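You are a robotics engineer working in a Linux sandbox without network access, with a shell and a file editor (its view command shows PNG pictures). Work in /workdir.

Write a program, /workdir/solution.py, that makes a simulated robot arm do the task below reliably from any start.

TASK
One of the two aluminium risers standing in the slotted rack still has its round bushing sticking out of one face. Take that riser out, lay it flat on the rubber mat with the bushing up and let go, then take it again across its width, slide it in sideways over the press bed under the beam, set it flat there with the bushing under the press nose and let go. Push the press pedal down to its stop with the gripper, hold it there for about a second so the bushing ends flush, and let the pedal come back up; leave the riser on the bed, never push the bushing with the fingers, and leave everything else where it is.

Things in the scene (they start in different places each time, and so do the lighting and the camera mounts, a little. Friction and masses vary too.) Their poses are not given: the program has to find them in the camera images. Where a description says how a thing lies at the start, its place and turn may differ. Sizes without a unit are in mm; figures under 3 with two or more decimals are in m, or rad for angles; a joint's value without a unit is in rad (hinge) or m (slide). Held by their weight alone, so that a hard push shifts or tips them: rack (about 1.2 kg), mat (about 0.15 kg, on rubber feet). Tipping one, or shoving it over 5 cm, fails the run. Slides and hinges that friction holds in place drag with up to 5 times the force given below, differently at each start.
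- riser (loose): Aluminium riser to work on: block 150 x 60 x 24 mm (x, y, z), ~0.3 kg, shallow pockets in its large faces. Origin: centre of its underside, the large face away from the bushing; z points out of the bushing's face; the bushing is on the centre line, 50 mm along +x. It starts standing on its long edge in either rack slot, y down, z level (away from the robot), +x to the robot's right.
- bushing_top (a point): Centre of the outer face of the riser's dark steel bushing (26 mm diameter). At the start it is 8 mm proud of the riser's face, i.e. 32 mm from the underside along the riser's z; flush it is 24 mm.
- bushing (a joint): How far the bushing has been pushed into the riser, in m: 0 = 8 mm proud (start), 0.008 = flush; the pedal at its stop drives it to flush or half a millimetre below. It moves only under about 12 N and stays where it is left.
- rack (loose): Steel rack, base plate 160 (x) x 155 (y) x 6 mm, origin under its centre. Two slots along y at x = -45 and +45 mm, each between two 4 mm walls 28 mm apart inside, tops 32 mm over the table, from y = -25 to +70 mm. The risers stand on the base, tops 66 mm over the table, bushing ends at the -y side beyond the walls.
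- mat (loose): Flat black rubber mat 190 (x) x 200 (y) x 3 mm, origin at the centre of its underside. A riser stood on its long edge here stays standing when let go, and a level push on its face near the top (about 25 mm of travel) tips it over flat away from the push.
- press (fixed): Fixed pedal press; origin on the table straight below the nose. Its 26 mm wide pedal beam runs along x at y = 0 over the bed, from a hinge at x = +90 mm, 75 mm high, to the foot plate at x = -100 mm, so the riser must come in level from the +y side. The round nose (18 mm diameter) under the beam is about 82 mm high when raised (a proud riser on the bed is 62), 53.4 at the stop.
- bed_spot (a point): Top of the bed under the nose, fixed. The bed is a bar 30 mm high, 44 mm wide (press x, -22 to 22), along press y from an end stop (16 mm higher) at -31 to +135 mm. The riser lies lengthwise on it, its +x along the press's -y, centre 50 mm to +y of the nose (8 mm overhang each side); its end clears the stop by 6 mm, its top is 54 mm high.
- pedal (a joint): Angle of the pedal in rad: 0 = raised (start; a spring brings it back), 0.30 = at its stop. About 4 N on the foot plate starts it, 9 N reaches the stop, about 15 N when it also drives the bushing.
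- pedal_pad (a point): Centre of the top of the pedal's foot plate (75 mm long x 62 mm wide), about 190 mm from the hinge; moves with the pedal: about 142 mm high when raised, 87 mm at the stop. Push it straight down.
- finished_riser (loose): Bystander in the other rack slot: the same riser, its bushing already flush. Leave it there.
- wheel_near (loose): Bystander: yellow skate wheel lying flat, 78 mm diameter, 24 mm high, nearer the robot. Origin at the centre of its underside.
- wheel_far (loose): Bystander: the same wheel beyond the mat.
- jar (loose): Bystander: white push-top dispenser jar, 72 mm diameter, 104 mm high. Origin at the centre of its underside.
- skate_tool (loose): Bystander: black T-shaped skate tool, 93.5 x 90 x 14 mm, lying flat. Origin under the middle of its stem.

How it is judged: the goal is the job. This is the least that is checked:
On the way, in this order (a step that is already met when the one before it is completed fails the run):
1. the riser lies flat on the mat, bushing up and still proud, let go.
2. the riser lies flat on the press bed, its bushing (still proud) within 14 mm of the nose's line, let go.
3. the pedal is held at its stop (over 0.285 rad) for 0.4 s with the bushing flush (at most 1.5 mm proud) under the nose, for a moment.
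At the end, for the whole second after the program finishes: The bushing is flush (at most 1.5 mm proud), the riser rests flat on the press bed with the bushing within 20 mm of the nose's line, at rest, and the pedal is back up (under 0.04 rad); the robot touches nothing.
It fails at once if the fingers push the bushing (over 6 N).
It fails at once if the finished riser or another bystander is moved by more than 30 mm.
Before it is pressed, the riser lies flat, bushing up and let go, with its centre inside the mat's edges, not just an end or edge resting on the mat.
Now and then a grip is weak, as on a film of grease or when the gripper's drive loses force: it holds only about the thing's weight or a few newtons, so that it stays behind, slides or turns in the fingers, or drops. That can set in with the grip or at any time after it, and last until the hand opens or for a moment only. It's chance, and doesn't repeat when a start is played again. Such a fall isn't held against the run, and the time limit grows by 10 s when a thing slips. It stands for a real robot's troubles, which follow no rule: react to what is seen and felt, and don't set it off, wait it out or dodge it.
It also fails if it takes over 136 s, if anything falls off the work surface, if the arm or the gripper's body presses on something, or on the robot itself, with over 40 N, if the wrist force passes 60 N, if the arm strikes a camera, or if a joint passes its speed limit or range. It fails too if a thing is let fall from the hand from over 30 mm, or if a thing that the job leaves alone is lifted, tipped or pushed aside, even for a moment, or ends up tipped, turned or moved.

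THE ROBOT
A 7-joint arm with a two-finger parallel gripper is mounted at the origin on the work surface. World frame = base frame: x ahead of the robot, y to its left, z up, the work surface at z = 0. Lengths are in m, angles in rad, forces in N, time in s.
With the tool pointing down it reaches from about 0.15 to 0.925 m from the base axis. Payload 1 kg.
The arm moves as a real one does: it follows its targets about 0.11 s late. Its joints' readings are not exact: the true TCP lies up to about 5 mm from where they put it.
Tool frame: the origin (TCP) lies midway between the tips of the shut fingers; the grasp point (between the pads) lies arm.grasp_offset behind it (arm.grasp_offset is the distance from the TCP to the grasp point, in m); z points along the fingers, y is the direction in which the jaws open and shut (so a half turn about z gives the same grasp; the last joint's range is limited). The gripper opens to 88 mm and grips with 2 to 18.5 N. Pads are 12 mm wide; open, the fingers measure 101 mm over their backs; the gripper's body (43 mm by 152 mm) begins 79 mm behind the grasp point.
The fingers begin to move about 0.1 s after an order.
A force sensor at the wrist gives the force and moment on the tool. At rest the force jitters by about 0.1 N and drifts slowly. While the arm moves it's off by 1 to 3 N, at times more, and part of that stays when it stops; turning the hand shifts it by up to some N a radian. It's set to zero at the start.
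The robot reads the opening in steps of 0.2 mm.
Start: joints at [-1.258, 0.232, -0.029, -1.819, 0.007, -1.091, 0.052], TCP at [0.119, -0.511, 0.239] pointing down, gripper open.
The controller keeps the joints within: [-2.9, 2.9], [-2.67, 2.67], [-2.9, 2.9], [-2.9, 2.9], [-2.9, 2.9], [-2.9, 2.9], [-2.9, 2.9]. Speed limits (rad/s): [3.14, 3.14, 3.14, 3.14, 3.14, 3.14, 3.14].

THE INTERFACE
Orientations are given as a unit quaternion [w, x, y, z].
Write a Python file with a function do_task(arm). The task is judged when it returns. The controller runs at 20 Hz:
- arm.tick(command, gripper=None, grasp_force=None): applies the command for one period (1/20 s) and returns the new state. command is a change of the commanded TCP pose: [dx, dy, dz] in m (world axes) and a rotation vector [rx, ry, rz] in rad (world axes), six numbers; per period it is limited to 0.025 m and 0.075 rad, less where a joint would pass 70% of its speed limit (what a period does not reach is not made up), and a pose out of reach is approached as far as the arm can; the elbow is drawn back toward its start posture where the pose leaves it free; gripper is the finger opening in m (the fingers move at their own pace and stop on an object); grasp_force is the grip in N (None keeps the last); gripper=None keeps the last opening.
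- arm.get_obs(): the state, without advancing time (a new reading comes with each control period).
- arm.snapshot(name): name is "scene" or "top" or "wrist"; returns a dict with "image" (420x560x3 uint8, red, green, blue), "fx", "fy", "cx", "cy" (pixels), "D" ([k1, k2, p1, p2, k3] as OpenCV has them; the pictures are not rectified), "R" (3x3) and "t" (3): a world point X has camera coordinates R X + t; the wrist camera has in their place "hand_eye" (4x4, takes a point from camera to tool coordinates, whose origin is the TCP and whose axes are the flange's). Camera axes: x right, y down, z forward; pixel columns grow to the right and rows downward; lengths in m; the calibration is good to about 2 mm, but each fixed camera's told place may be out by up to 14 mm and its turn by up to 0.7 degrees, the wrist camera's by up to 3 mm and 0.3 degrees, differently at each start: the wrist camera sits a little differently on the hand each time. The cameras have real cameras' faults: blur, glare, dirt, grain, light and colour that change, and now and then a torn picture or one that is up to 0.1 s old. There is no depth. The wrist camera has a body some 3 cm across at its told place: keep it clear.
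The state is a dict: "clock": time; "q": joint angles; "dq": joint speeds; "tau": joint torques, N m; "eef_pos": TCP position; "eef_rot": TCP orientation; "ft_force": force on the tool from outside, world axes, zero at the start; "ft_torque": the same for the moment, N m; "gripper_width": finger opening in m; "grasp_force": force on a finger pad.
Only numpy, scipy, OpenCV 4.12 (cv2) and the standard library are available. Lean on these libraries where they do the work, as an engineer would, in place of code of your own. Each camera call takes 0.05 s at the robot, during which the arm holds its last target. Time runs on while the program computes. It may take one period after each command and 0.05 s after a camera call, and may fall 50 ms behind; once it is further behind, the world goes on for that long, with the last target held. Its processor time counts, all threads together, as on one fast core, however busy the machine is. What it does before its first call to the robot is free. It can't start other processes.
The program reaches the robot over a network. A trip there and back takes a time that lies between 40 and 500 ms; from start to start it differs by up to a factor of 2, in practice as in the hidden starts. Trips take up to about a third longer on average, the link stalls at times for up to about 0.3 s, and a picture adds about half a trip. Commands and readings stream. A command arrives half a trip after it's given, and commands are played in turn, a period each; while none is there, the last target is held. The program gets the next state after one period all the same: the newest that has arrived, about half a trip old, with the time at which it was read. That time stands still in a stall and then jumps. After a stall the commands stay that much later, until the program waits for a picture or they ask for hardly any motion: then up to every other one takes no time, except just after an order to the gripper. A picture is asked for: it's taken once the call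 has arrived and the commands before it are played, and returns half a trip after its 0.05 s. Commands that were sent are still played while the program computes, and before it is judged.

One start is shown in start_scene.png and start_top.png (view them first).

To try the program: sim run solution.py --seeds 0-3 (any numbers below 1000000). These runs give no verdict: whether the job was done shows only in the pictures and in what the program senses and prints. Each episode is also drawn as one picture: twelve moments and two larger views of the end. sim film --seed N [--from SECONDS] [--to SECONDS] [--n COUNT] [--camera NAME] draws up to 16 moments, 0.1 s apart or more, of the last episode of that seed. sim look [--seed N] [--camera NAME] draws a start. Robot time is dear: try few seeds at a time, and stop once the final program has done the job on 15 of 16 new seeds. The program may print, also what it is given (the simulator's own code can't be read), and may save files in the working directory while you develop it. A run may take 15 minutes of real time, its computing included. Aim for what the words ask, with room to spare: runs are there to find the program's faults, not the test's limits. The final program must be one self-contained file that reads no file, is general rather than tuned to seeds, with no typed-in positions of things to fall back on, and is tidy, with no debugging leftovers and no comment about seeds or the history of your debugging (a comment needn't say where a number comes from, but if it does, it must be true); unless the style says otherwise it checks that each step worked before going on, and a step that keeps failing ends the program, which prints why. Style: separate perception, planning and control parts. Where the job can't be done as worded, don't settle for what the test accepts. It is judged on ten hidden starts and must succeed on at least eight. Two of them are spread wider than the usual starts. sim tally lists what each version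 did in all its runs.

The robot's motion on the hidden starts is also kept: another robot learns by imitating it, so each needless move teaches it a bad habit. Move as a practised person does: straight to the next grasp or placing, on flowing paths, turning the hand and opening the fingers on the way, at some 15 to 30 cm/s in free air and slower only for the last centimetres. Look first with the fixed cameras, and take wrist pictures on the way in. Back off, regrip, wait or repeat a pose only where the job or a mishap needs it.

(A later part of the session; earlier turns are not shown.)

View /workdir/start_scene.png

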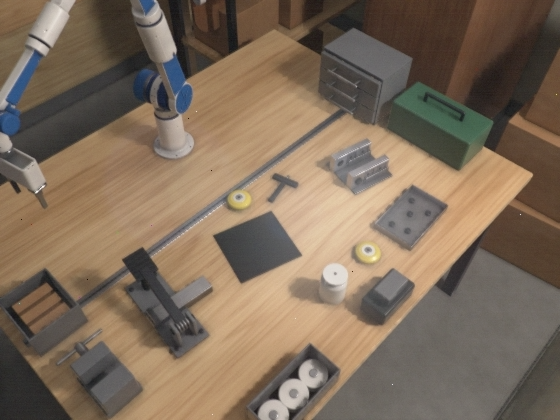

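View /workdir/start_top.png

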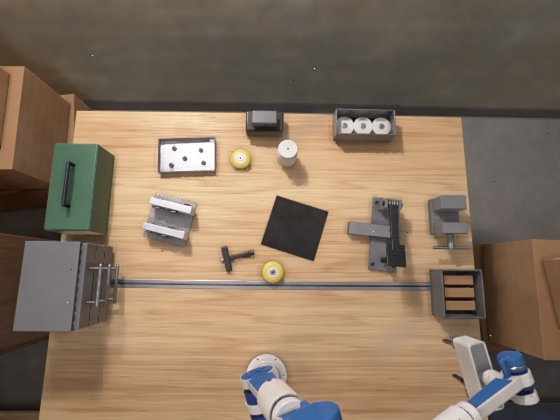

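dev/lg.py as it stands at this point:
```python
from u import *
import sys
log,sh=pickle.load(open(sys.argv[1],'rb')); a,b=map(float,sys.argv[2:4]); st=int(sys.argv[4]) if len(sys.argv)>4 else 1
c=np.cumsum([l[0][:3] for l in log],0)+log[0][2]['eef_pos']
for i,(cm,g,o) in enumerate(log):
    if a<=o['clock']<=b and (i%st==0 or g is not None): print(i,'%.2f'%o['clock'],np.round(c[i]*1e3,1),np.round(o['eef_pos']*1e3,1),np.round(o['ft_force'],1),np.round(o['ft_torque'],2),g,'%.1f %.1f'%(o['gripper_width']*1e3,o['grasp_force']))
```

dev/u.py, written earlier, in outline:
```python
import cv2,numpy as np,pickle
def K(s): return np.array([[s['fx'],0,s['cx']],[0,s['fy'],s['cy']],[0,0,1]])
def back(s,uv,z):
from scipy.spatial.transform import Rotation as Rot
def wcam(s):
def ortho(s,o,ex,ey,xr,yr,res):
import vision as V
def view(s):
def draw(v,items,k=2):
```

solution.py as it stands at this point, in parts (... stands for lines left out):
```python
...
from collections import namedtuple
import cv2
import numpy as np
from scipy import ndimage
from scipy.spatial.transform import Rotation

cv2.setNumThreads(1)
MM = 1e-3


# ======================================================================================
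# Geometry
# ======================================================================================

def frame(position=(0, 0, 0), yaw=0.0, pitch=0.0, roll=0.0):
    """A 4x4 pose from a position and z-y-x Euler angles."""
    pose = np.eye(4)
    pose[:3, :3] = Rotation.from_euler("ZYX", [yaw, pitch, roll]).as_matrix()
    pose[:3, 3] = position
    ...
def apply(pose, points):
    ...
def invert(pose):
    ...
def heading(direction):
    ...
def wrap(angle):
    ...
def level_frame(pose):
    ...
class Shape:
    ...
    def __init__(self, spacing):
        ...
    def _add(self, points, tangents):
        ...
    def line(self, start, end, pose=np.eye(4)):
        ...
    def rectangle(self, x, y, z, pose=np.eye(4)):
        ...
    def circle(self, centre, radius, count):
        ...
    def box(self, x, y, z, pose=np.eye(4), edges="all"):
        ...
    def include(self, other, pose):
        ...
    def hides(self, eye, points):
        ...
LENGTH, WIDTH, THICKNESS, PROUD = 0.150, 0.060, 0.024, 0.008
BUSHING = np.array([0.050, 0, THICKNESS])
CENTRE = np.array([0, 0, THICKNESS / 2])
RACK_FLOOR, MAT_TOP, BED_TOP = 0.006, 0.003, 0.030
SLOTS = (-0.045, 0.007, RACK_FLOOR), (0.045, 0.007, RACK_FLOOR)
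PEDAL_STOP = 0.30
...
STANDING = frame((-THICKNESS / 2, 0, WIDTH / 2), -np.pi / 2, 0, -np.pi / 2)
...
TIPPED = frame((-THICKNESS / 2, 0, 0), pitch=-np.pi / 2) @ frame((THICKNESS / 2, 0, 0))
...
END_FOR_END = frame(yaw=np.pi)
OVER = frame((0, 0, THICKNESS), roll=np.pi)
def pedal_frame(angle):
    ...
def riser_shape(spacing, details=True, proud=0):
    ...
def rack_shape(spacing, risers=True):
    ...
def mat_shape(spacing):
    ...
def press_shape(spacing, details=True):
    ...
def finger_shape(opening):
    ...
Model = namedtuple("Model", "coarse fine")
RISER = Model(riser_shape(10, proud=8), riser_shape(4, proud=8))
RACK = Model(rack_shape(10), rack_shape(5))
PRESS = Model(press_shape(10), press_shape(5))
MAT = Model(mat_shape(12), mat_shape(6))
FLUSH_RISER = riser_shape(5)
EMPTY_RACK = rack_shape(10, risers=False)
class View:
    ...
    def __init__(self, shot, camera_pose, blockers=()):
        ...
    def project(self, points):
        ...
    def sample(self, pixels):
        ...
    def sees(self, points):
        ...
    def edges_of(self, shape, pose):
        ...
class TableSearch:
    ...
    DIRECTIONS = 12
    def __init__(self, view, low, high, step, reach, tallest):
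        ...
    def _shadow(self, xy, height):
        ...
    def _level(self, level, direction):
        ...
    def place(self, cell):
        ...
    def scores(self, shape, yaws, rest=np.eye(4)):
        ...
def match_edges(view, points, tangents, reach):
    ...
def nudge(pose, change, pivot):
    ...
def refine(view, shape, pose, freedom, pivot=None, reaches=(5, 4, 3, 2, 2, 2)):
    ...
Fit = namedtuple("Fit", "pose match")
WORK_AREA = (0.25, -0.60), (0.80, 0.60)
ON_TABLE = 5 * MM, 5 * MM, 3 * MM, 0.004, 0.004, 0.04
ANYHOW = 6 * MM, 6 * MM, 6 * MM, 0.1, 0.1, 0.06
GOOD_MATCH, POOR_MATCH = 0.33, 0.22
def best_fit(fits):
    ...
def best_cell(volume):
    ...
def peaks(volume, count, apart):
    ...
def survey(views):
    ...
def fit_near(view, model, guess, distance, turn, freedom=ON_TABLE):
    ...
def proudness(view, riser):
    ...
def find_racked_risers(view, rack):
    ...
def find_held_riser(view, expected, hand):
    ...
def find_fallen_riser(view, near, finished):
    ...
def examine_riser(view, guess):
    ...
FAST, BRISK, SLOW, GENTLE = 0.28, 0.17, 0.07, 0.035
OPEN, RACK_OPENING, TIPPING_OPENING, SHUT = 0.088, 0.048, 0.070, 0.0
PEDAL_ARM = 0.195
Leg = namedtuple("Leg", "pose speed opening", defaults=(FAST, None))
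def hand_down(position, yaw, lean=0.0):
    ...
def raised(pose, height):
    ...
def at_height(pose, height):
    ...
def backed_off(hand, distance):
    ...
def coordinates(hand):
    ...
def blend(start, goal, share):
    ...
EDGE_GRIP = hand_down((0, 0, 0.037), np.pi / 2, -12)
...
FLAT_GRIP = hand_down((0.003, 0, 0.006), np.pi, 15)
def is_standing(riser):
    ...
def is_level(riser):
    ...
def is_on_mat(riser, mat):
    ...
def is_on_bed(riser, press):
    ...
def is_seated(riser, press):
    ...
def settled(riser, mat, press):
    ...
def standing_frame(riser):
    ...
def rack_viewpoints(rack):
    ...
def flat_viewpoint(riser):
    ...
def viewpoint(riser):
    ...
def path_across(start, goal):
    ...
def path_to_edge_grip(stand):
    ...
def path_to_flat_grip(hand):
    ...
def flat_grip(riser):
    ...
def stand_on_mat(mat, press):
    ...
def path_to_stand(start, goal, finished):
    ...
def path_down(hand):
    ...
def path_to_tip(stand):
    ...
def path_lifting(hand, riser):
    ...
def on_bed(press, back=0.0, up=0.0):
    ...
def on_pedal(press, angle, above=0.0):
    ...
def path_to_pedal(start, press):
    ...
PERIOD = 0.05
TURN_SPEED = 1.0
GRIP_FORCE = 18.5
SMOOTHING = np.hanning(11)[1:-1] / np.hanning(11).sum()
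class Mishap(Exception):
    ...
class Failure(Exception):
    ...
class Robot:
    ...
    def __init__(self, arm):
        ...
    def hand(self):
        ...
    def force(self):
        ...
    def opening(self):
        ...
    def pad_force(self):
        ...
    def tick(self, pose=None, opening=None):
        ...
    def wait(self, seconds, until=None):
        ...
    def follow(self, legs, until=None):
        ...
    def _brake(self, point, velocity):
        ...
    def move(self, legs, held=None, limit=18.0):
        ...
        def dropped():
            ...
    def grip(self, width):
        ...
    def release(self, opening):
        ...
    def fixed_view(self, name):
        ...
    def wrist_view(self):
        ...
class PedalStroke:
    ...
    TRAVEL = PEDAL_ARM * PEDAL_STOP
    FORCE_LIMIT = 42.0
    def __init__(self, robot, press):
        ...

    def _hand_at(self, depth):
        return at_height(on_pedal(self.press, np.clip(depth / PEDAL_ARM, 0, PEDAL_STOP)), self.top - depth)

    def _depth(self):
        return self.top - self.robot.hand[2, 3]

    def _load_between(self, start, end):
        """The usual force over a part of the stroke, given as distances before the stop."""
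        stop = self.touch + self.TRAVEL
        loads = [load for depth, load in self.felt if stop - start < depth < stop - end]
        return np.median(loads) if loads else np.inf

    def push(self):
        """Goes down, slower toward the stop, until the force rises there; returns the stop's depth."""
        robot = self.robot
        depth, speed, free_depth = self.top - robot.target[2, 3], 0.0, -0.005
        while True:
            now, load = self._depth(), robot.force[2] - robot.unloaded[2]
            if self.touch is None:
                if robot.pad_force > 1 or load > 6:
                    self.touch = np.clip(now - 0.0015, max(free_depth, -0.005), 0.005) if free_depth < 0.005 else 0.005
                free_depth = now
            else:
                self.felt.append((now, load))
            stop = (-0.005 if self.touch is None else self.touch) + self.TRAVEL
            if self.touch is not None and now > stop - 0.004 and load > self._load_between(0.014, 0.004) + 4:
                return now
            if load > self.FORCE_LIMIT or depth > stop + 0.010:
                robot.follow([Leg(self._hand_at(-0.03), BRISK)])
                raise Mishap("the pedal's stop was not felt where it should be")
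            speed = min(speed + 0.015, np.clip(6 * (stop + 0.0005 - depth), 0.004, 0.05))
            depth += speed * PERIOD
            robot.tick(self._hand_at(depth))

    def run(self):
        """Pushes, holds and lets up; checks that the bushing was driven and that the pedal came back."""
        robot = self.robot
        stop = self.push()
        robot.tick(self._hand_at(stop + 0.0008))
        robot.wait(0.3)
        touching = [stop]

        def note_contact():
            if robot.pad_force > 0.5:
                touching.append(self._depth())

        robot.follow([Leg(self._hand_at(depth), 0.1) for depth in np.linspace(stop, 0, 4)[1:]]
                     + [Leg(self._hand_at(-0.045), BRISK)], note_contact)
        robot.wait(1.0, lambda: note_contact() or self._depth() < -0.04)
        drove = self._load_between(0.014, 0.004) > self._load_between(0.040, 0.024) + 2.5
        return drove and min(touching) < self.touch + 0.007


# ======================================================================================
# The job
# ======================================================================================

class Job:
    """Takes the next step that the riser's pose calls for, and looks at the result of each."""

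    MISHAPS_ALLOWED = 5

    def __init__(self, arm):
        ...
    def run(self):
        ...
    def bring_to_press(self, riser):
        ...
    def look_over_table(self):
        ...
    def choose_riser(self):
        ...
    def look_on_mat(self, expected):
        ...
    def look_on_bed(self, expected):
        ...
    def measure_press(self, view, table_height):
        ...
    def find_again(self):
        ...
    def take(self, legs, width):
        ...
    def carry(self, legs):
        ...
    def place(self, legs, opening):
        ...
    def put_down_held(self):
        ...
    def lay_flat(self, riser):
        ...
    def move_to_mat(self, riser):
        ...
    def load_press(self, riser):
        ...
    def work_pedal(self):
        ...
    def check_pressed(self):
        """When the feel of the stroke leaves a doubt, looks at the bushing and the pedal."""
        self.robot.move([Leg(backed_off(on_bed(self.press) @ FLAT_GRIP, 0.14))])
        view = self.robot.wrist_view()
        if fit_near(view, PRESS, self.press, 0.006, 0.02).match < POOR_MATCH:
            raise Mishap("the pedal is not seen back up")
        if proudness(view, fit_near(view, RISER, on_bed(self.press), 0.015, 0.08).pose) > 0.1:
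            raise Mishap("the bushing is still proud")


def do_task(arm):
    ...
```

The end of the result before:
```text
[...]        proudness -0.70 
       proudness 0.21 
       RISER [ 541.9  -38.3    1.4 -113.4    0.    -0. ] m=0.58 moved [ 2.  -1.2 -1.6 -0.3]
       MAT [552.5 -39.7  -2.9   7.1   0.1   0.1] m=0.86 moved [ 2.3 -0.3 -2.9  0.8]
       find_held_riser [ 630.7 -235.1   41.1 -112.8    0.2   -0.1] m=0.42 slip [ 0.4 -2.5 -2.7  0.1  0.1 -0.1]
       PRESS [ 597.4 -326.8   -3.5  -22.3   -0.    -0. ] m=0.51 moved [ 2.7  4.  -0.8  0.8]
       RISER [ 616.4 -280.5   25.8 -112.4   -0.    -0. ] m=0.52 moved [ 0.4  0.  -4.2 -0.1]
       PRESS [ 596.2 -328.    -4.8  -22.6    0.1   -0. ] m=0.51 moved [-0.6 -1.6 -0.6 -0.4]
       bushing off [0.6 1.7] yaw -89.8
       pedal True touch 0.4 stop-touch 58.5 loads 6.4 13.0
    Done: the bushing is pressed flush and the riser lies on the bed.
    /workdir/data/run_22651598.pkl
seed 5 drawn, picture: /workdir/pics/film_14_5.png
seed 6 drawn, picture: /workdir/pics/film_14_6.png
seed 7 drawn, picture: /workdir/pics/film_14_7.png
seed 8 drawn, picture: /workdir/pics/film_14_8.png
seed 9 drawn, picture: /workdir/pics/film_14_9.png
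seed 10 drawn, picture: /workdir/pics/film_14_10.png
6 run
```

```bash
cd /workdir; python3 dev/lg.py data/run_22652180.pkl 23.5 28.2 | cut -c1-120; cat > dev/t7.py <<'E'
from u import *
import glob
for f in sorted(glob.glob('data/run_*.pkl'))[3:]:
    log,sh=pickle.load(open(f,'rb')); O=[l[2] for l in log]
    g=np.array([o['grasp_force'] for o in O]); w=np.array([o['gripper_width'] for o in O]); F=np.array([o['ft_force'] for o in O]); t=np.array([o['clock'] for o in O])
    out=[]
    for W in(.024,.06):
        m=(abs(w-W)<.002)&(g>.5); i=np.where(m)[0]; out.append('grip %.1f..%.1f w %.1f..%.1f Fz %.1f..%.1f Fxy %.1f'%(g[m][2:-1].min(),g[m].max(),w[m][2:-1].min()*1e3,w[m][2:-1].max()*1e3,F[m,2].min(),F[m,2].max(),np.linalg.norm(F[m,:2]-F[i[0]-2,:2],axis=1).max()))
    print(f,*out)
E
python3 dev/t7.py
```

```text
379 23.53 [ 424.3 -297.2   88.9] [ 429.1 -295.9  120.7] [-2.5  2.3  6.2] [ 0.39  0.23 -0.05] None 0.4 2.6
380 23.63 [ 424.2 -297.2   87.6] [ 428.  -296.3  115.7] [-3.7  2.3  5.5] [ 0.41  0.25 -0.06] None 0.4 2.8
381 23.68 [ 424.1 -297.2   86.7] [ 427.5 -296.4  113.2] [-3.3  3.3  5.8] [ 0.43  0.26 -0.06] None 0.4 2.9
382 23.74 [ 424.1 -297.2   86.1] [ 427.  -296.6  110.4] [-4.3  2.6  5.7] [ 0.43  0.28 -0.06] None 0.4 3.1
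383 23.79 [ 424.1 -297.2   85.7] [ 426.6 -296.7  107.9] [-3.7  3.3  6. ] [ 0.44  0.27 -0.06] None 0.4 3.2
384 23.84 [ 424.1 -297.3   85.4] [ 426.2 -296.9  105.4] [-3.5  2.9  5.5] [ 0.46  0.29 -0.06] None 0.4 3.3
385 23.85 [ 424.1 -297.3   85.2] [ 426.1 -296.9  105. ] [-3.6  2.4  5.7] [ 0.46  0.29 -0.06] None 0.4 3.3
386 23.89 [ 424.1 -297.3   85. ] [ 425.9 -297.   103.2] [-4.8  4.1 11.7] [ 0.66  0.45 -0.06] None 0.4 5.9
387 23.94 [ 424.1 -297.3   84.8] [ 425.6 -297.1  101.3] [-5.   4.7 12.2] [ 0.79  0.62 -0.06] None 0.4 6.1
388 23.99 [ 424.1 -297.3   84.6] [ 425.3 -297.2   99. ] [-4.7  4.6 12.5] [ 0.78  0.61 -0.06] None 0.4 6.2
389 24.06 [ 424.1 -297.3   84.4] [ 425.  -297.3   95.8] [-5.3  4.8 12.3] [ 0.78  0.61 -0.07] None 0.4 6.3
390 24.11 [ 424.1 -297.3   84.2] [ 424.7 -297.4   93.5] [-6.   4.6 12.1] [ 0.78  0.6  -0.06] None 0.4 6.4
391 24.16 [ 424.1 -297.3   84. ] [ 424.6 -297.4   91.6] [-5.9  4.5 12.5] [ 0.76  0.58 -0.07] None 0.4 6.4
392 24.23 [ 424.1 -297.3   83.8] [ 424.4 -297.5   89.7] [-5.2  4.7 12.1] [ 0.76  0.59 -0.07] None 0.4 6.4
393 24.28 [ 424.1 -297.3   83.6] [ 424.4 -297.5   88.8] [-5.   4.9 12.9] [ 0.77  0.61 -0.06] None 0.4 6.5
394 24.34 [ 424.1 -297.3   83.4] [ 424.3 -297.5   88.2] [-5.2  4.6 12.5] [ 0.77  0.61 -0.06] None 0.4 6.5
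395 24.39 [ 424.1 -297.3   83.2] [ 424.3 -297.5   87.8] [-5.1  4.5 12.8] [ 0.78  0.61 -0.06] None 0.4 6.5
396 24.44 [ 424.1 -297.3   83. ] [ 424.3 -297.5   87.5] [-5.1  5.  12.8] [ 0.78  0.62 -0.06] None 0.4 6.5
397 24.47 [ 424.1 -297.3   82.8] [ 424.3 -297.5   87.4] [-5.   4.6 12.6] [ 0.78  0.62 -0.06] None 0.4 6.5
398 24.50 [ 424.1 -297.3   82.6] [ 424.3 -297.5   87.3] [-5.   4.8 12.6] [ 0.78  0.62 -0.06] None 0.4 6.5
399 24.55 [ 424.1 -297.3   82.4] [ 424.2 -297.5   87.1] [-5.4  4.8 12.5] [ 0.79  0.64 -0.06] None 0.4 6.5
400 24.60 [ 424.1 -297.3   82.2] [ 424.2 -297.5   86.9] [-5.1  4.6 12.8] [ 0.79  0.63 -0.06] None 0.4 6.5
401 24.68 [ 424.1 -297.3   82. ] [ 424.2 -297.5   86.6] [-5.6  4.7 13.2] [ 0.79  0.63 -0.06] None 0.4 6.6
402 24.73 [ 424.1 -297.3   81.8] [ 424.2 -297.5   86.4] [-5.1  4.9 13.3] [ 0.79  0.64 -0.05] None 0.4 6.6
403 24.77 [ 424.1 -297.3   81.6] [ 424.2 -297.5   86.2] [-5.3  4.9 13.4] [ 0.8   0.64 -0.06] None 0.4 6.6
404 24.82 [ 424.1 -297.3   81.4] [ 424.2 -297.5   86. ] [-5.5  5.  12.9] [ 0.79  0.64 -0.06] None 0.4 6.6
405 24.88 [ 424.1 -297.3   81.2] [ 424.2 -297.5   85.8] [-5.7  5.  13.1] [ 0.8   0.64 -0.07] None 0.4 6.6
406 24.93 [ 424.1 -297.3   81. ] [ 424.2 -297.5   85.6] [-6.   4.6 13.1] [ 0.8   0.64 -0.06] None 0.4 6.7
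407 24.98 [ 424.1 -297.3   80.8] [ 424.1 -297.6   85.4] [-5.7  5.  13.4] [ 0.81  0.64 -0.07] None 0.4 6.7
408 25.03 [ 424.1 -297.3   80.6] [ 424.1 -297.6   85.3] [-6.2  5.4 14.9] [ 0.88  0.71 -0.07] None 0.4 7.6
409 25.07 [ 424.1 -297.3   80.4] [ 424.1 -297.6   85.3] [-6.6  5.4 15.8] [ 0.94  0.76 -0.07] None 0.4 7.9
410 25.11 [ 424.1 -297.3   80.2] [ 424.1 -297.6   85.3] [-7.1  5.9 17. ] [ 0.98  0.8  -0.08] None 0.4 8.4
411 25.16 [ 424.1 -297.3   84.1] [ 424.1 -297.6   85.2] [-6.9  6.5 17.7] [ 1.04  0.86 -0.07] None 0.4 9.0
412 25.21 [ 424.1 -297.3   84.1] [ 424.1 -297.6   85.2] [-7.4  6.8 18.9] [ 1.11  0.93 -0.06] None 0.4 9.6
413 25.29 [ 424.1 -297.3   84.1] [ 424.1 -297.6   85.1] [-8.   7.3 21. ] [ 1.21  1.05 -0.08] None 0.4 10.6
414 25.34 [ 424.1 -297.3   84.1] [ 424.1 -297.6   85.1] [-8.4  7.4 22.5] [ 1.28  1.1  -0.06] None 0.4 11.2
415 25.39 [ 424.1 -297.3   84.1] [ 424.1 -297.6   85.1] [-8.6  7.9 23.6] [ 1.35  1.17 -0.07] None 0.4 11.9
416 25.44 [ 424.1 -297.3   84.1] [ 424.2 -297.6   85.1] [-9.   8.1 25.2] [ 1.42  1.24 -0.07] None 0.4 12.5
417 25.49 [ 424.1 -297.3   84.1] [ 424.1 -297.6   85.1] [-9.4  8.4 26.1] [ 1.48  1.3  -0.08] None 0.4 13.1
418 25.52 [ 424.1 -297.3   84.2] [ 424.2 -297.6   85. ] [-9.4  8.6 27. ] [ 1.53  1.35 -0.07] None 0.4 13.5
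419 25.57 [ 424.1 -297.2   84.6] [ 424.2 -297.6   85. ] [-10.    8.9  28.1] [ 1.6   1.42 -0.07] None 0.4 14.1
420 25.62 [ 424.2 -297.2   85.7] [ 424.1 -297.6   85. ] [-10.3   9.1  29.4] [ 1.65  1.48 -0.07] None 0.4 14.7
421 25.68 [ 424.4 -297.1   87.7] [ 424.2 -297.6   85. ] [-10.2   9.2  28.7] [ 1.68  1.5  -0.07] None 0.4 14.4
422 25.74 [ 424.7 -297.    90.7] [ 424.1 -297.6   85.2] [-6.9  5.8 15.3] [ 1.    0.85 -0.06] None 0.4 7.7
423 25.79 [ 425.1 -296.9   94.6] [ 424.1 -297.6   85.3] [-6.   4.7 14.2] [ 0.83  0.68 -0.07] None 0.4 7.2
424 25.84 [ 425.7 -296.7   99.1] [ 424.1 -297.6   85.3] [-5.9  4.5 14.1] [ 0.78  0.61 -0.07] None 0.4 7.2
425 25.88 [ 426.4 -296.5  103.9] [ 424.1 -297.5   85.2] [-5.7  4.4 14.5] [ 0.78  0.58 -0.07] None 0.4 7.3
426 25.93 [ 427.1 -296.2  108.9] [ 424.1 -297.6   85.2] [-5.4  4.4 14.8] [ 0.78  0.58 -0.07] None 0.4 7.5
427 25.98 [ 428.  -295.9  113.8] [ 424.1 -297.6   85.2] [-5.5  4.7 15. ] [ 0.8   0.59 -0.07] None 0.4 7.6
428 26.03 [ 429.  -295.6  118.6] [ 424.1 -297.6   85.2] [-5.4  4.6 14.9] [ 0.8   0.6  -0.08] None 0.4 7.5
429 26.07 [ 430.2 -295.2  123.5] [ 424.1 -297.6   85.3] [-5.7  4.3 14. ] [ 0.77  0.58 -0.07] None 0.4 7.1
430 26.07 [ 431.4 -294.8  128.4] [ 424.1 -297.6   85.3] [-5.7  4.3 14. ] [ 0.77  0.58 -0.07] None 0.4 7.1
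431 26.07 [ 432.5 -294.5  133.5] [ 424.1 -297.6   85.3] [-5.7  4.3 14. ] [ 0.77  0.58 -0.07] None 0.4 7.1
432 26.23 [ 433.6 -294.1  139. ] [ 424.2 -297.5   86.6] [-2.5  1.9  6.7] [ 0.2   0.03 -0.05] None 0.4 3.7
433 26.28 [ 434.5 -293.8  145.1] [ 424.3 -297.4   88.7] [-2.4  2.1  6.8] [ 0.22  0.04 -0.05] None 0.4 3.5
434 26.31 [ 435.1 -293.6  151.9] [ 424.4 -297.4   90.2] [-1.9  1.5  6.4] [ 0.24  0.03 -0.05] None 0.4 3.4
435 26.36 [ 435.5 -293.5  159.4] [ 424.7 -297.3   93.7] [-1.5  2.2  6.4] [ 0.3  -0.01 -0.05] None 0.4 3.3
436 26.41 [ 435.6 -293.4  167. ] [ 425.1 -297.2   97.9] [-1.8  2.6  4.3] [ 0.35 -0.04 -0.05] None 0.4 3.0
437 26.49 [ 435.7 -293.4  174.1] [ 426.2 -296.8  105.7] [-2.   2.5  5.7] [ 0.36 -0.04 -0.06] None 0.4 2.7
438 26.54 [ 435.7 -293.4  180. ] [ 427.  -296.6  110.5] [-2.4  1.8  5.5] [ 0.36 -0.05 -0.05] None 0.4 2.5
439 26.59 [ 435.7 -293.4  184.2] [ 427.9 -296.3  115.3] [-1.8  1.6  4. ] [ 0.33 -0.08 -0.06] None 0.4 2.3
440 26.61 [ 435.7 -293.4  186.9] [ 428.2 -296.2  116.9] [-1.7  2.3  3.7] [ 0.31 -0.09 -0.06] None 0.4 2.2
441 26.61 [ 435.7 -293.4  188.2] [ 428.2 -296.2  116.9] [-1.7  2.3  3.7] [ 0.31 -0.09 -0.06] None 0.4 2.2
442 26.63 [ 435.7 -293.4  188.6] [ 428.8 -296.   119.4] [-1.9  2.6  3.7] [ 0.31 -0.09 -0.05] None 0.4 2.1
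443 26.68 [ 435.7 -293.4  188.7] [ 430.  -295.6  124.5] [-1.2  1.6  2.8] [ 0.3  -0.12 -0.05] None 0.4 1.9
444 26.73 [ 435.7 -293.4  188.7] [ 431.3 -295.2  129.7] [-2.   2.   0.9] [ 0.3  -0.2  -0.06] None 0.4 1.7
445 26.88 [ 435.7 -293.4  188.7] [ 434.2 -294.1  147.8] [-1.4  1.1  0.7] [-0.02 -0.   -0.05] None 0.4 0.0
446 26.95 [ 435.7 -293.4  188.7] [ 434.  -293.8  156.7] [-1.5  0.   0.4] [-0.01 -0.02 -0.05] None 0.4 0.0
447 27.00 [ 435.7 -293.4  188.7] [ 434.1 -293.8  164. ] [-2.   0.6  0.5] [ 0.   -0.01 -0.04] None 0.4 0.0
448 27.05 [ 435.7 -293.4  188.7] [ 434.3 -294.   171.1] [-1.4 -0.3 -0.2] [-0.01 -0.01 -0.04] None 0.4 0.0
449 27.09 [ 435.7 -293.4  188.7] [ 434.6 -294.2  176.5] [-1.1  0.2 -0.7] [ 0.   -0.02 -0.04] None 0.4 0.0
450 27.14 [ 435.7 -293.4  188.7] [ 434.9 -294.4  181.7] [-2.  -0.3 -0.7] [-0.   -0.02 -0.05] None 0.4 0.0
451 27.19 [ 435.7 -293.4  188.7] [ 435.1 -294.6  185.4] [-1.9  0.1 -0.8] [-0.   -0.02 -0.05] None 0.4 0.0
452 27.22 [ 435.8 -293.2  188.7] [ 435.1 -294.6  186.7] [-2.9  0.9 -0.6] [ 0.   -0.02 -0.05] None 0.4 0.0
453 27.22 [ 436.4 -292.1  188.5] [ 435.1 -294.6  186.7] [-2.9  0.9 -0.6] [ 0.   -0.02 -0.05] None 0.4 0.0
454 27.23 [ 437.9 -289.5  188.1] [ 435.1 -294.6  187.3] [-2.3  0.9  0. ] [ 0.   -0.02 -0.05] None 0.4 0.0
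455 27.28 [ 440.7 -284.7  187.3] [ 435.  -294.6  188.4] [-2.4  0.3 -0.3] [-0.   -0.02 -0.05] None 0.4 0.0
456 27.33 [ 444.8 -277.4  186.1] [ 435.  -294.4  188.8] [-2.8  0.4 -0.1] [-0.01 -0.02 -0.05] None 0.4 0.0
457 27.49 [ 450.1 -268.   184.6] [ 435.4 -293.6  188.8] [-2.2  0.4  0.1] [-0.   -0.02 -0.05] None 0.4 0.0
458 27.55 [ 456.4 -257.1  182.7] [ 435.7 -293.4  188.9] [-2.4  0.1 -0.4] [-0.01 -0.02 -0.05] None 0.4 0.0
459 27.60 [ 463.1 -245.2  180.8] [ 435.8 -293.3  189. ] [-2.   0.3 -0.1] [ 0.   -0.02 -0.05] None 0.4 0.0
460 27.65 [ 470.  -233.2  178.8] [ 436.  -293.2  189.1] [-2.3  0.5 -0.2] [-0.   -0.02 -0.04] None 0.4 0.0
461 27.68 [ 476.7 -221.4  176.9] [ 436.  -293.2  189.2] [-2.3  0.5 -0.2] [-0.01 -0.02 -0.04] None 0.4 0.0
462 27.73 [ 483.  -210.4  175.1] [ 436.1 -293.2  189.3] [-2.6  0.7 -0.5] [ 0.   -0.02 -0.04] None 0.4 0.0
463 27.77 [ 488.4 -201.   173.5] [ 436.6 -293.5  189.7] [-2.3  0.4 -0.6] [-0.02 -0.01 -0.04] None 0.4 0.0
464 27.85 [ 492.5 -193.7  172.3] [ 438.8 -291.8  189.6] [-2.8  0.4 -0.6] [-0.02 -0.01 -0.04] None 0.4 0.0
465 27.90 [ 495.3 -188.8  171.5] [ 441.  -287.9  188.8] [-3.6 -0.6 -1.2] [-0.04  0.   -0.05] None 0.4 0.0
466 27.95 [ 496.8 -186.2  171.1] [ 444.6 -281.6  187.7] [-4.1 -0.7 -0.7] [-0.02 -0.01 -0.04] None 0.4 0.0
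467 27.98 [ 497.4 -185.1  170.9] [ 447.6 -276.2  186.8] [-2.9 -1.7 -0.2] [-0.02  0.   -0.04] None 0.4 0.0
468 28.02 [ 497.5 -184.8  170.9] [ 451.2 -269.8  185.7] [-3.6  0.6 -1.7] [-0.01 -0.01 -0.06] None 0.4 0.0
469 28.07 [ 497.5 -184.8  170.9] [ 457.2 -259.   184. ] [-3.1  0.3 -1. ] [ 0.01 -0.01 -0.04] None 0.4 0.0
470 28.12 [ 497.5 -184.8  170.9] [ 464.  -246.9  182.2] [-4.3 -0.9 -0.6] [ 0.02 -0.01 -0.04] None 0.4 0.0
471 28.19 [ 497.5 -184.8  170.9] [ 474.6 -227.8  179.2] [-3.3  1.   0.1] [ 0.06 -0.02 -0.04] None 0.4 0.0
data/run_22516894.pkl grip 18.5..18.5 w 23.9..23.9 Fz -4.8..-0.1 Fxy 3.1 grip 18.5..18.5 w 59.9..59.9 Fz -4.3..2.2 Fxy 3.7
data/run_22517507.pkl grip 18.5..18.5 w 23.9..23.9 Fz -4.7..3.5 Fxy 3.4 grip 18.5..18.5 w 59.9..59.9 Fz -4.9..4.0 Fxy 4.1
data/run_22518904.pkl grip 18.5..18.5 w 23.9..23.9 Fz -4.7..1.7 Fxy 2.0 grip 18.5..18.5 w 59.9..59.9 Fz -5.5..5.4 Fxy 3.7
data/run_22636690.pkl grip 18.5..18.5 w 23.9..23.9 Fz -5.3..5.4 Fxy 3.2 grip 18.5..18.5 w 59.9..59.9 Fz -4.7..3.9 Fxy 2.6
data/run_22637185.pkl grip 18.5..18.5 w 23.9..23.9 Fz -5.8..0.5 Fxy 3.0 grip 18.5..18.5 w 59.9..59.9 Fz -5.9..5.9 Fxy 3.8
data/run_22637207.pkl grip 18.5..18.7 w 23.9..23.9 Fz -5.0..1.8 Fxy 3.4 grip 18.5..18.5 w 59.9..59.9 Fz -4.8..4.3 Fxy 2.8
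data/run_22637328.pkl grip 18.5..18.5 w 23.9..23.9 Fz -4.5..3.1 Fxy 2.8 grip 18.5..18.5 w 59.9..59.9 Fz -4.5..6.0 Fxy 2.7
data/run_22651598.pkl grip 18.4..19.1 w 23.9..23.9 Fz -5.9..2.8 Fxy 4.7 grip 18.5..18.5 w 59.9..59.9 Fz -4.3..3.2 Fxy 3.6
data/run_22652180.pkl grip 18.5..18.5 w 23.9..23.9 Fz -5.0..0.8 Fxy 2.8 grip 18.5..18.5 w 59.9..59.9 Fz -4.3..2.7 Fxy 2.8
```

```bash
cd /workdir; python3 - <<'E'
s=open('solution.py').read()
def rep(a,b):
    global s
    assert s.count(a)==1,(a,s.count(a)); s=s.replace(a,b)
a=s.index("    def _load_between"); b=s.index("# ======================================================================================\n# The job")
s=s[:a]+'''    def _load_between(self, start, end):
        """The usual force over a part of the stroke, given as distances before the stop."""
        stop = self.touch + self.TRAVEL
        loads = [load for depth, load in self.felt if stop - start < depth < stop - end]
        return np.median(loads) if loads else np.nan

    def _is_blocked(self, depth, load):
        """Whether the force has risen while the hand has stood still."""
        return any(depth - before < 0.0005 and load - less > 3.5 for before, less in self.felt)

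    def push(self):
        """Goes down, slower toward the stop, until the hand is blocked there; returns the stop's depth."""
        robot, doubt = self.robot, 0.005
        depth, speed, last_free = self.top - robot.target[2, 3], 0.0, -doubt
        while True:
            now, load = self._depth(), robot.force[2] - robot.unloaded[2]
            if self.touch is None and (robot.pad_force > 1 or load > 6):
                self.touch = np.clip(min(last_free + 0.001, now), -doubt, doubt)
            if self.touch is None:
                last_free = now
            stop = (-doubt if self.touch is None else self.touch) + self.TRAVEL
            if self.touch is not None and now > stop - 0.006 and self._is_blocked(now, load):
                return now
            if load > self.FORCE_LIMIT or depth > stop + 0.014:
                robot.tick(self._hand_at(now))
                robot.follow([Leg(self._hand_at(-0.03), BRISK)])
                raise Mishap("the pedal's stop was not felt where it should be")
            self.felt.append((now, load))
            speed = min(speed + 0.015, np.clip(6 * (stop - depth), 0.0035, 0.05))
            depth += speed * PERIOD
            robot.tick(self._hand_at(depth))

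    def run(self):
        """Pushes, holds and lets up; returns whether it felt the bushing go in and the pedal come back."""
        robot = self.robot
        stop = self.push()
        robot.tick(self._hand_at(stop + 0.0008))
        robot.wait(0.3)
        left_behind = []

        def watch():
            left_behind.append(robot.pad_force < 0.3 and self._depth() > self.touch + 0.009)
            return self._depth() < self.touch - 0.005

        robot.follow([Leg(self._hand_at(depth), 0.1) for depth in np.linspace(stop, 0, 4)[1:]]
                     + [Leg(self._hand_at(-0.045), BRISK)], lambda: watch() and False)
        robot.wait(1.0, watch)
        return self._load_between(0.016, 0.001) > self._load_between(0.050, 0.023) + 2.5 and not any(left_behind)


'''+s[b:]
rep('''        def watch():
            left_behind.append(robot.pad_force < 0.3 and self._depth() > self.touch + 0.009)
            return self._depth() < self.touch - 0.005
''','''        def watch():
            left_behind.append(robot.pad_force < 0.3 and self._depth() > self.touch + 0.009)
''')
rep("lambda: watch() and False)\n        robot.wait(1.0, watch)","watch)\n        robot.wait(1.0, lambda: watch() or self._depth() < -0.03)")
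rep(".pose) > 0.1:",".pose) > 0.25:")
open('solution.py','w').write(s)
E
cat > dev/inject.sh <<'E'
# usage: inject.sh seed "{gripno:(kind,ticks)}"
cat > /workdir/dev/inj_$1.py <<F

_clean = do_task
def do_task(arm):
    plan = $2
    class A:
        n = 0; k = None; w = 0
        get_obs = staticmethod(arm.get_obs); snapshot = staticmethod(arm.snapshot)
        def tick(s, c, g=None, f=None):
            o = arm.get_obs()
            if g: s.k = None
            if s.k is None and not g and o['grasp_force'] > 10 and o['gripper_width'] > .015 and s.shut: s.n += 1; s.k = 0; s.w = o['gripper_width']
            if g is not None: s.shut = g == 0
            if s.k is not None:
                s.k += 1; kind, at = plan.get(s.n, (None, 0))
                if kind == 'weak' and s.k >= at: f = 2.0
                if kind == 'drop' and s.k == at: g = s.w + .004; print('INJECT', o['clock'])
                if kind == 'drop' and s.k == at + 5: g = 0.0
            return arm.tick(c, g, f)
        shut = False
    _clean(A())
F
cd /workdir; cat solution.py dev/trace.py dev/inj_$1.py dev/rec.py > dev/traced_$1.py; sim run dev/traced_$1.py --seeds $1
E
bash dev/inject.sh 11 "{1:('drop',26),3:('drop',22)}"; bash dev/inject.sh 12 "{1:('drop',3),2:('weak',1),3:('weak',1)}"
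```

```text
seed 11: stopped at 42.74 s: the force at the wrist passed 60 N (42.74 s, 1.92 s of it while the program computed)
  peaks (forces smoothed over 0.04 s; joint_speed as a share of its limit): {'wrist_N': 60.32, 'joint_speed': 0.44}
  printed:
       survey mat[432.7 -55.9   0.   16.7   0.    0. ] m=0.72 press[ 468.3 -364.7    0.   -38.     0.     0. ] m=0.36 rack[567.2 376.2   0.  -20.4   0.    0. ] m=0.37 
       RACK [580.2 388.3  -3.7 -20.5   0.   -0. ] m=0.43 moved [ 7.9 16.  -3.7 -0. ]
       find_racked_risers [ 527.6  410.9   32.3 -110.3    0.   -90. ] m=0.53 [ 612.4  380.1   32.2 -110.5   -0.   -90. ] m=0.43 
       proudness 0.27 
       proudness -0.06 
    INJECT 10.1333
    11.2 s: the riser slipped from the fingers
       proudness 0.72 
       examine_riser [ 504.9  242.3   24.5 -117.2   -0.5  -90.4] m=0.53 
       find_fallen_riser [ 504.9  242.3   24.5 -117.2   -0.5  -90.4] m=0.53 
       proudness 0.19 
       examine_riser [ 504.2  243.7   26.2 -117.1    0.7  -90.6] m=0.53 
       RISER [ 440.2  -40.9    1.5 -128.1   -0.     0. ] m=0.62 moved [ 1.2 -2.9 -1.5 -0.8]
       MAT [446.  -49.6  -2.2  17.    0.1   0. ] m=0.88 moved [-1.4 -5.8 -2.2  0.4]
    INJECT 27.0083
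       find_held_riser [ 534.4 -287.4   39.8 -128.    -1.5    0. ] m=0.26 slip [12.4 -2.  -4.  -0.1 -1.5  0. ]
       PRESS [ 479.9 -358.8   -3.8  -37.3   -0.     0. ] m=0.47 moved [-1.  -1.3  0.2  0.7]
    29.0 s: the riser slipped from the fingers
       proudness 0.00 
       examine_riser [ 508.7 -318.2   33.7 -127.6    0.4  -88.9] m=0.62 
       find_fallen_riser [ 508.7 -318.2   33.7 -127.6    0.4  -88.9] m=0.62 
       proudness 0.04 
       examine_riser [ 509.  -319.5   31.3 -128.     0.3  -89.6] m=0.22 
    36.4 s: the riser slipped from the fingers
       proudness 0.00 
       examine_riser [ 514.8 -209.2   -5.4 -128.8    1.1    1.4] m=0.63 
       find_fallen_riser [ 514.8 -209.2   -5.4 -128.8    1.1    1.4] m=0.63 
       proudness 0.62 
       examine_riser [ 513.4 -209.3   -3.4 -128.    -0.1    0.8] m=0.56 
seed 11 drawn, picture: /workdir/pics/film_15_11.png
1 run
seed 12: ran (44.0 s, 1.53 s of it while the program computed)
  peaks (forces smoothed over 0.04 s; joint_speed as a share of its limit): {'wrist_N': 29.21, 'joint_speed': 0.42}
  printed:
       survey mat[568.1  37.9   0.   16.2   0.    0. ] m=0.71 press[ 510.6 -335.8    0.     2.8    0.     0. ] m=0.39 rack[566.5 305.3   0.   -3.9   0.    0. ] m=0.39 
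       RACK [553.3 315.   -0.2  -2.9   0.    0.1] m=0.49 moved [-13.9   8.8  -0.2   1. ]
       find_racked_risers [496.6 324.4  35.9 -92.9   0.1 -90. ] m=0.54 [586.5 309.3  35.7 -92.9   0.1 -90. ] m=0.45 
       proudness -0.98 
       proudness 0.43 
    INJECT 7.875
    8.9 s: the riser slipped from the fingers
       proudness 0.00 
       examine_riser [585.5 307.1  30.5  86.3   5.4  90.4] m=0.68 
       find_fallen_riser [585.5 307.1  30.5  86.3   5.4  90.4] m=0.68 
       proudness 0.51 
       examine_riser [586.  308.4  28.7 -94.6  -3.2 -89. ] m=0.28 
       RISER [546.9  47.9   4.  -87.4  -0.   -0. ] m=0.60 moved [-0.6 -2.2  1.   2.9]
       MAT [557.9  43.5  -0.8  17.4   0.   -0. ] m=0.90 moved [ 1.8 -4.8 -0.8  1.1]
    23.1 s: the riser slipped from the fingers
       proudness 0.00 
       examine_riser [545.1  48.5   5.3 -87.3   0.3  -1.2] m=0.79 
       find_fallen_riser [545.1  48.5   5.3 -87.3   0.3  -1.2] m=0.79 
       proudness 0.37 
       examine_riser [545.4  48.5   3.5 -87.4  -0.2  -0.8] m=0.60 
       find_held_riser [ 494.6 -231.2   42.8  -87.2   -0.4   -0.1] m=0.52 slip [ 1.2 -0.6 -1.  -0.  -0.4 -0.1]
       PRESS [ 504.1 -332.6   -1.1    4.6    0.     0. ] m=0.36 moved [ 3.6 -2.5 -0.1  1.8]
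       RISER [ 500.6 -281.2   28.6  -85.2    0.     0. ] m=0.55 moved [-1.   0.6 -1.4  0.1]
       PRESS [ 504.  -334.5   -1.5    3.2    0.1    0.1] m=0.46 moved [-0.3 -1.9 -0.1 -1.4]
       bushing off [0.9 3.4] yaw -88.4
       pedal True touch 0.3 stop-touch 58.5 loads 6.3 13.1
    Done: the bushing is pressed flush and the riser lies on the bed.
    /workdir/data/run_22751465.pkl
seed 12 drawn, picture: /workdir/pics/film_16_12.png
1 run
```

```bash
cd /workdir; sim film --seed 11 --from 26.5 --to 42.7 --n 16 --camera wrist; ls -t data | head -3; python3 dev/lg.py data/run_22751465.pkl 21 23.5 2 | cut -c1-120
```

View /workdir/pics/film_15_11.png

```text
picture: /workdir/pics/part_1_11.png
run_22751465.pkl
run_22652180.pkl
run_22651598.pkl
338 21.06 [547.1  48.8  17.1] [550.4  62.3  75.1] [0.9 0.7 0.8] [ 0.06  0.01 -0.02] None 88.0 0.0
340 21.18 [547.2  47.2  10.9] [549.8  60.6  66.6] [0.3 0.7 1.1] [ 0.07  0.03 -0.02] None 88.0 0.0
342 21.28 [547.2  46.5   8.5] [548.3  57.5  53.2] [ 0.1 -0.2  0.4] [ 0.08  0.04 -0.02] None 88.0 0.0
344 21.38 [547.2  46.4   8. ] [547.4  54.   39.1] [-0.3  0.8  0.5] [ 0.06  0.03 -0.03] None 88.0 0.0
346 21.48 [547.2  46.4   8. ] [546.8  50.5  24.3] [1.7 0.5 0.1] [ 0.09  0.04 -0.02] 0.0 88.0 0.0
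348 21.58 [547.2  46.4   8. ] [546.8  48.6  14.9] [ 0.  -0.5 -0.6] [ 0.07  0.03 -0.03] None 88.0 0.0
350 21.68 [547.2  46.4   8. ] [547.   47.8  10.5] [ 0.6 -0.4  0.6] [ 0.1   0.04 -0.01] None 88.0 0.0
352 21.78 [547.2  46.4   8. ] [547.3  46.9   8.9] [0.4 0.  0.5] [ 0.07  0.03 -0.02] None 88.0 0.0
354 21.88 [547.2  46.4   8. ] [547.5  46.5   8.9] [0.9 0.4 0. ] [ 0.06  0.03 -0.02] None 85.0 0.0
356 21.98 [547.2  46.4   8. ] [547.5  46.2   8.9] [0.6 0.6 0.3] [ 0.07  0.04 -0.03] None 69.3 0.0
358 22.07 [547.2  46.4   8. ] [547.3  46.    8.9] [0.4 0.9 1.2] [ 0.11  0.12 -0.07] None 59.9 18.5
360 22.15 [547.2  46.4   8.4] [547.3  46.    8.9] [0.5 1.1 1.5] [ 0.12  0.14 -0.08] None 59.9 18.5
362 22.23 [547.2  46.4  10.9] [547.3  46.    8.9] [0.2 1.2 1.8] [ 0.11  0.19 -0.1 ] None 59.9 18.5
364 22.32 [547.2  46.4  18.4] [547.3  46.    8.9] [-0.2  1.5  2. ] [ 0.17  0.24 -0.06] None 59.9 18.5
366 22.43 [547.2  46.2  31.2] [547.3  46.    8.9] [-0.6  1.9  3.5] [ 0.2   0.31 -0.1 ] None 60.1 2.0
368 22.54 [546.5  42.2  44.9] [547.3  46.    8.9] [-0.5  2.3  3.3] [ 0.25  0.29 -0.09] None 60.1 2.0
370 22.67 [544.   29.1  53.3] [547.3  45.4   9.4] [ 3.1  1.2 -0.9] [ 0.1  -0.35  0.09] None 60.1 2.0
372 22.77 [539.8   6.2  55.6] [546.9  44.9  14.9] [ 2.1  0.2 -0.1] [ 0.1  -0.32  0.08] None 60.1 2.0
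374 22.87 [534.8 -20.9  55. ] [546.8  44.6  26.4] [ 3.2 -0.1 -0.6] [ 0.09 -0.16  0.03] None 58.8 1.2
376 22.98 [530.7 -42.9  54.4] [545.7  41.8  42.3] [1.9 0.8 0.7] [ 0.09  0.04 -0.03] None 15.8 0.0
378 23.07 [529.7 -48.4  54.2] [546.2  35.2  51.5] [0.7 0.7 1.1] [ 0.11  0.01 -0.01] None 2.7 0.0
379 23.12 [529.7 -48.4  54.4] [544.9  27.1  54.7] [0.2 1.5 1.3] [ 0.09  0.02 -0.02] 0.088 1.1 0.0
380 23.18 [529.6 -48.2  55.1] [541.9  12.   56.5] [-0.2  1.5  0.7] [ 0.08  0.04 -0.03] None 0.4 0.0
382 23.26 [529.6 -46.8  60.2] [537.9  -8.   56.7] [1.  1.9 1.3] [ 0.08  0.06 -0.03] None 0.4 0.0
384 23.33 [529.4 -43.8  71.5] [533.7 -28.2  56.2] [ 1.5 -0.   2.4] [ 0.04  0.05 -0.03] None 0.4 0.0
386 23.48 [529.2 -39.6  87.1] [529.5 -48.1  55.6] [ 0.7 -0.4  0.1] [ 0.04  0.03 -0.03] None 0.4 0.0
```

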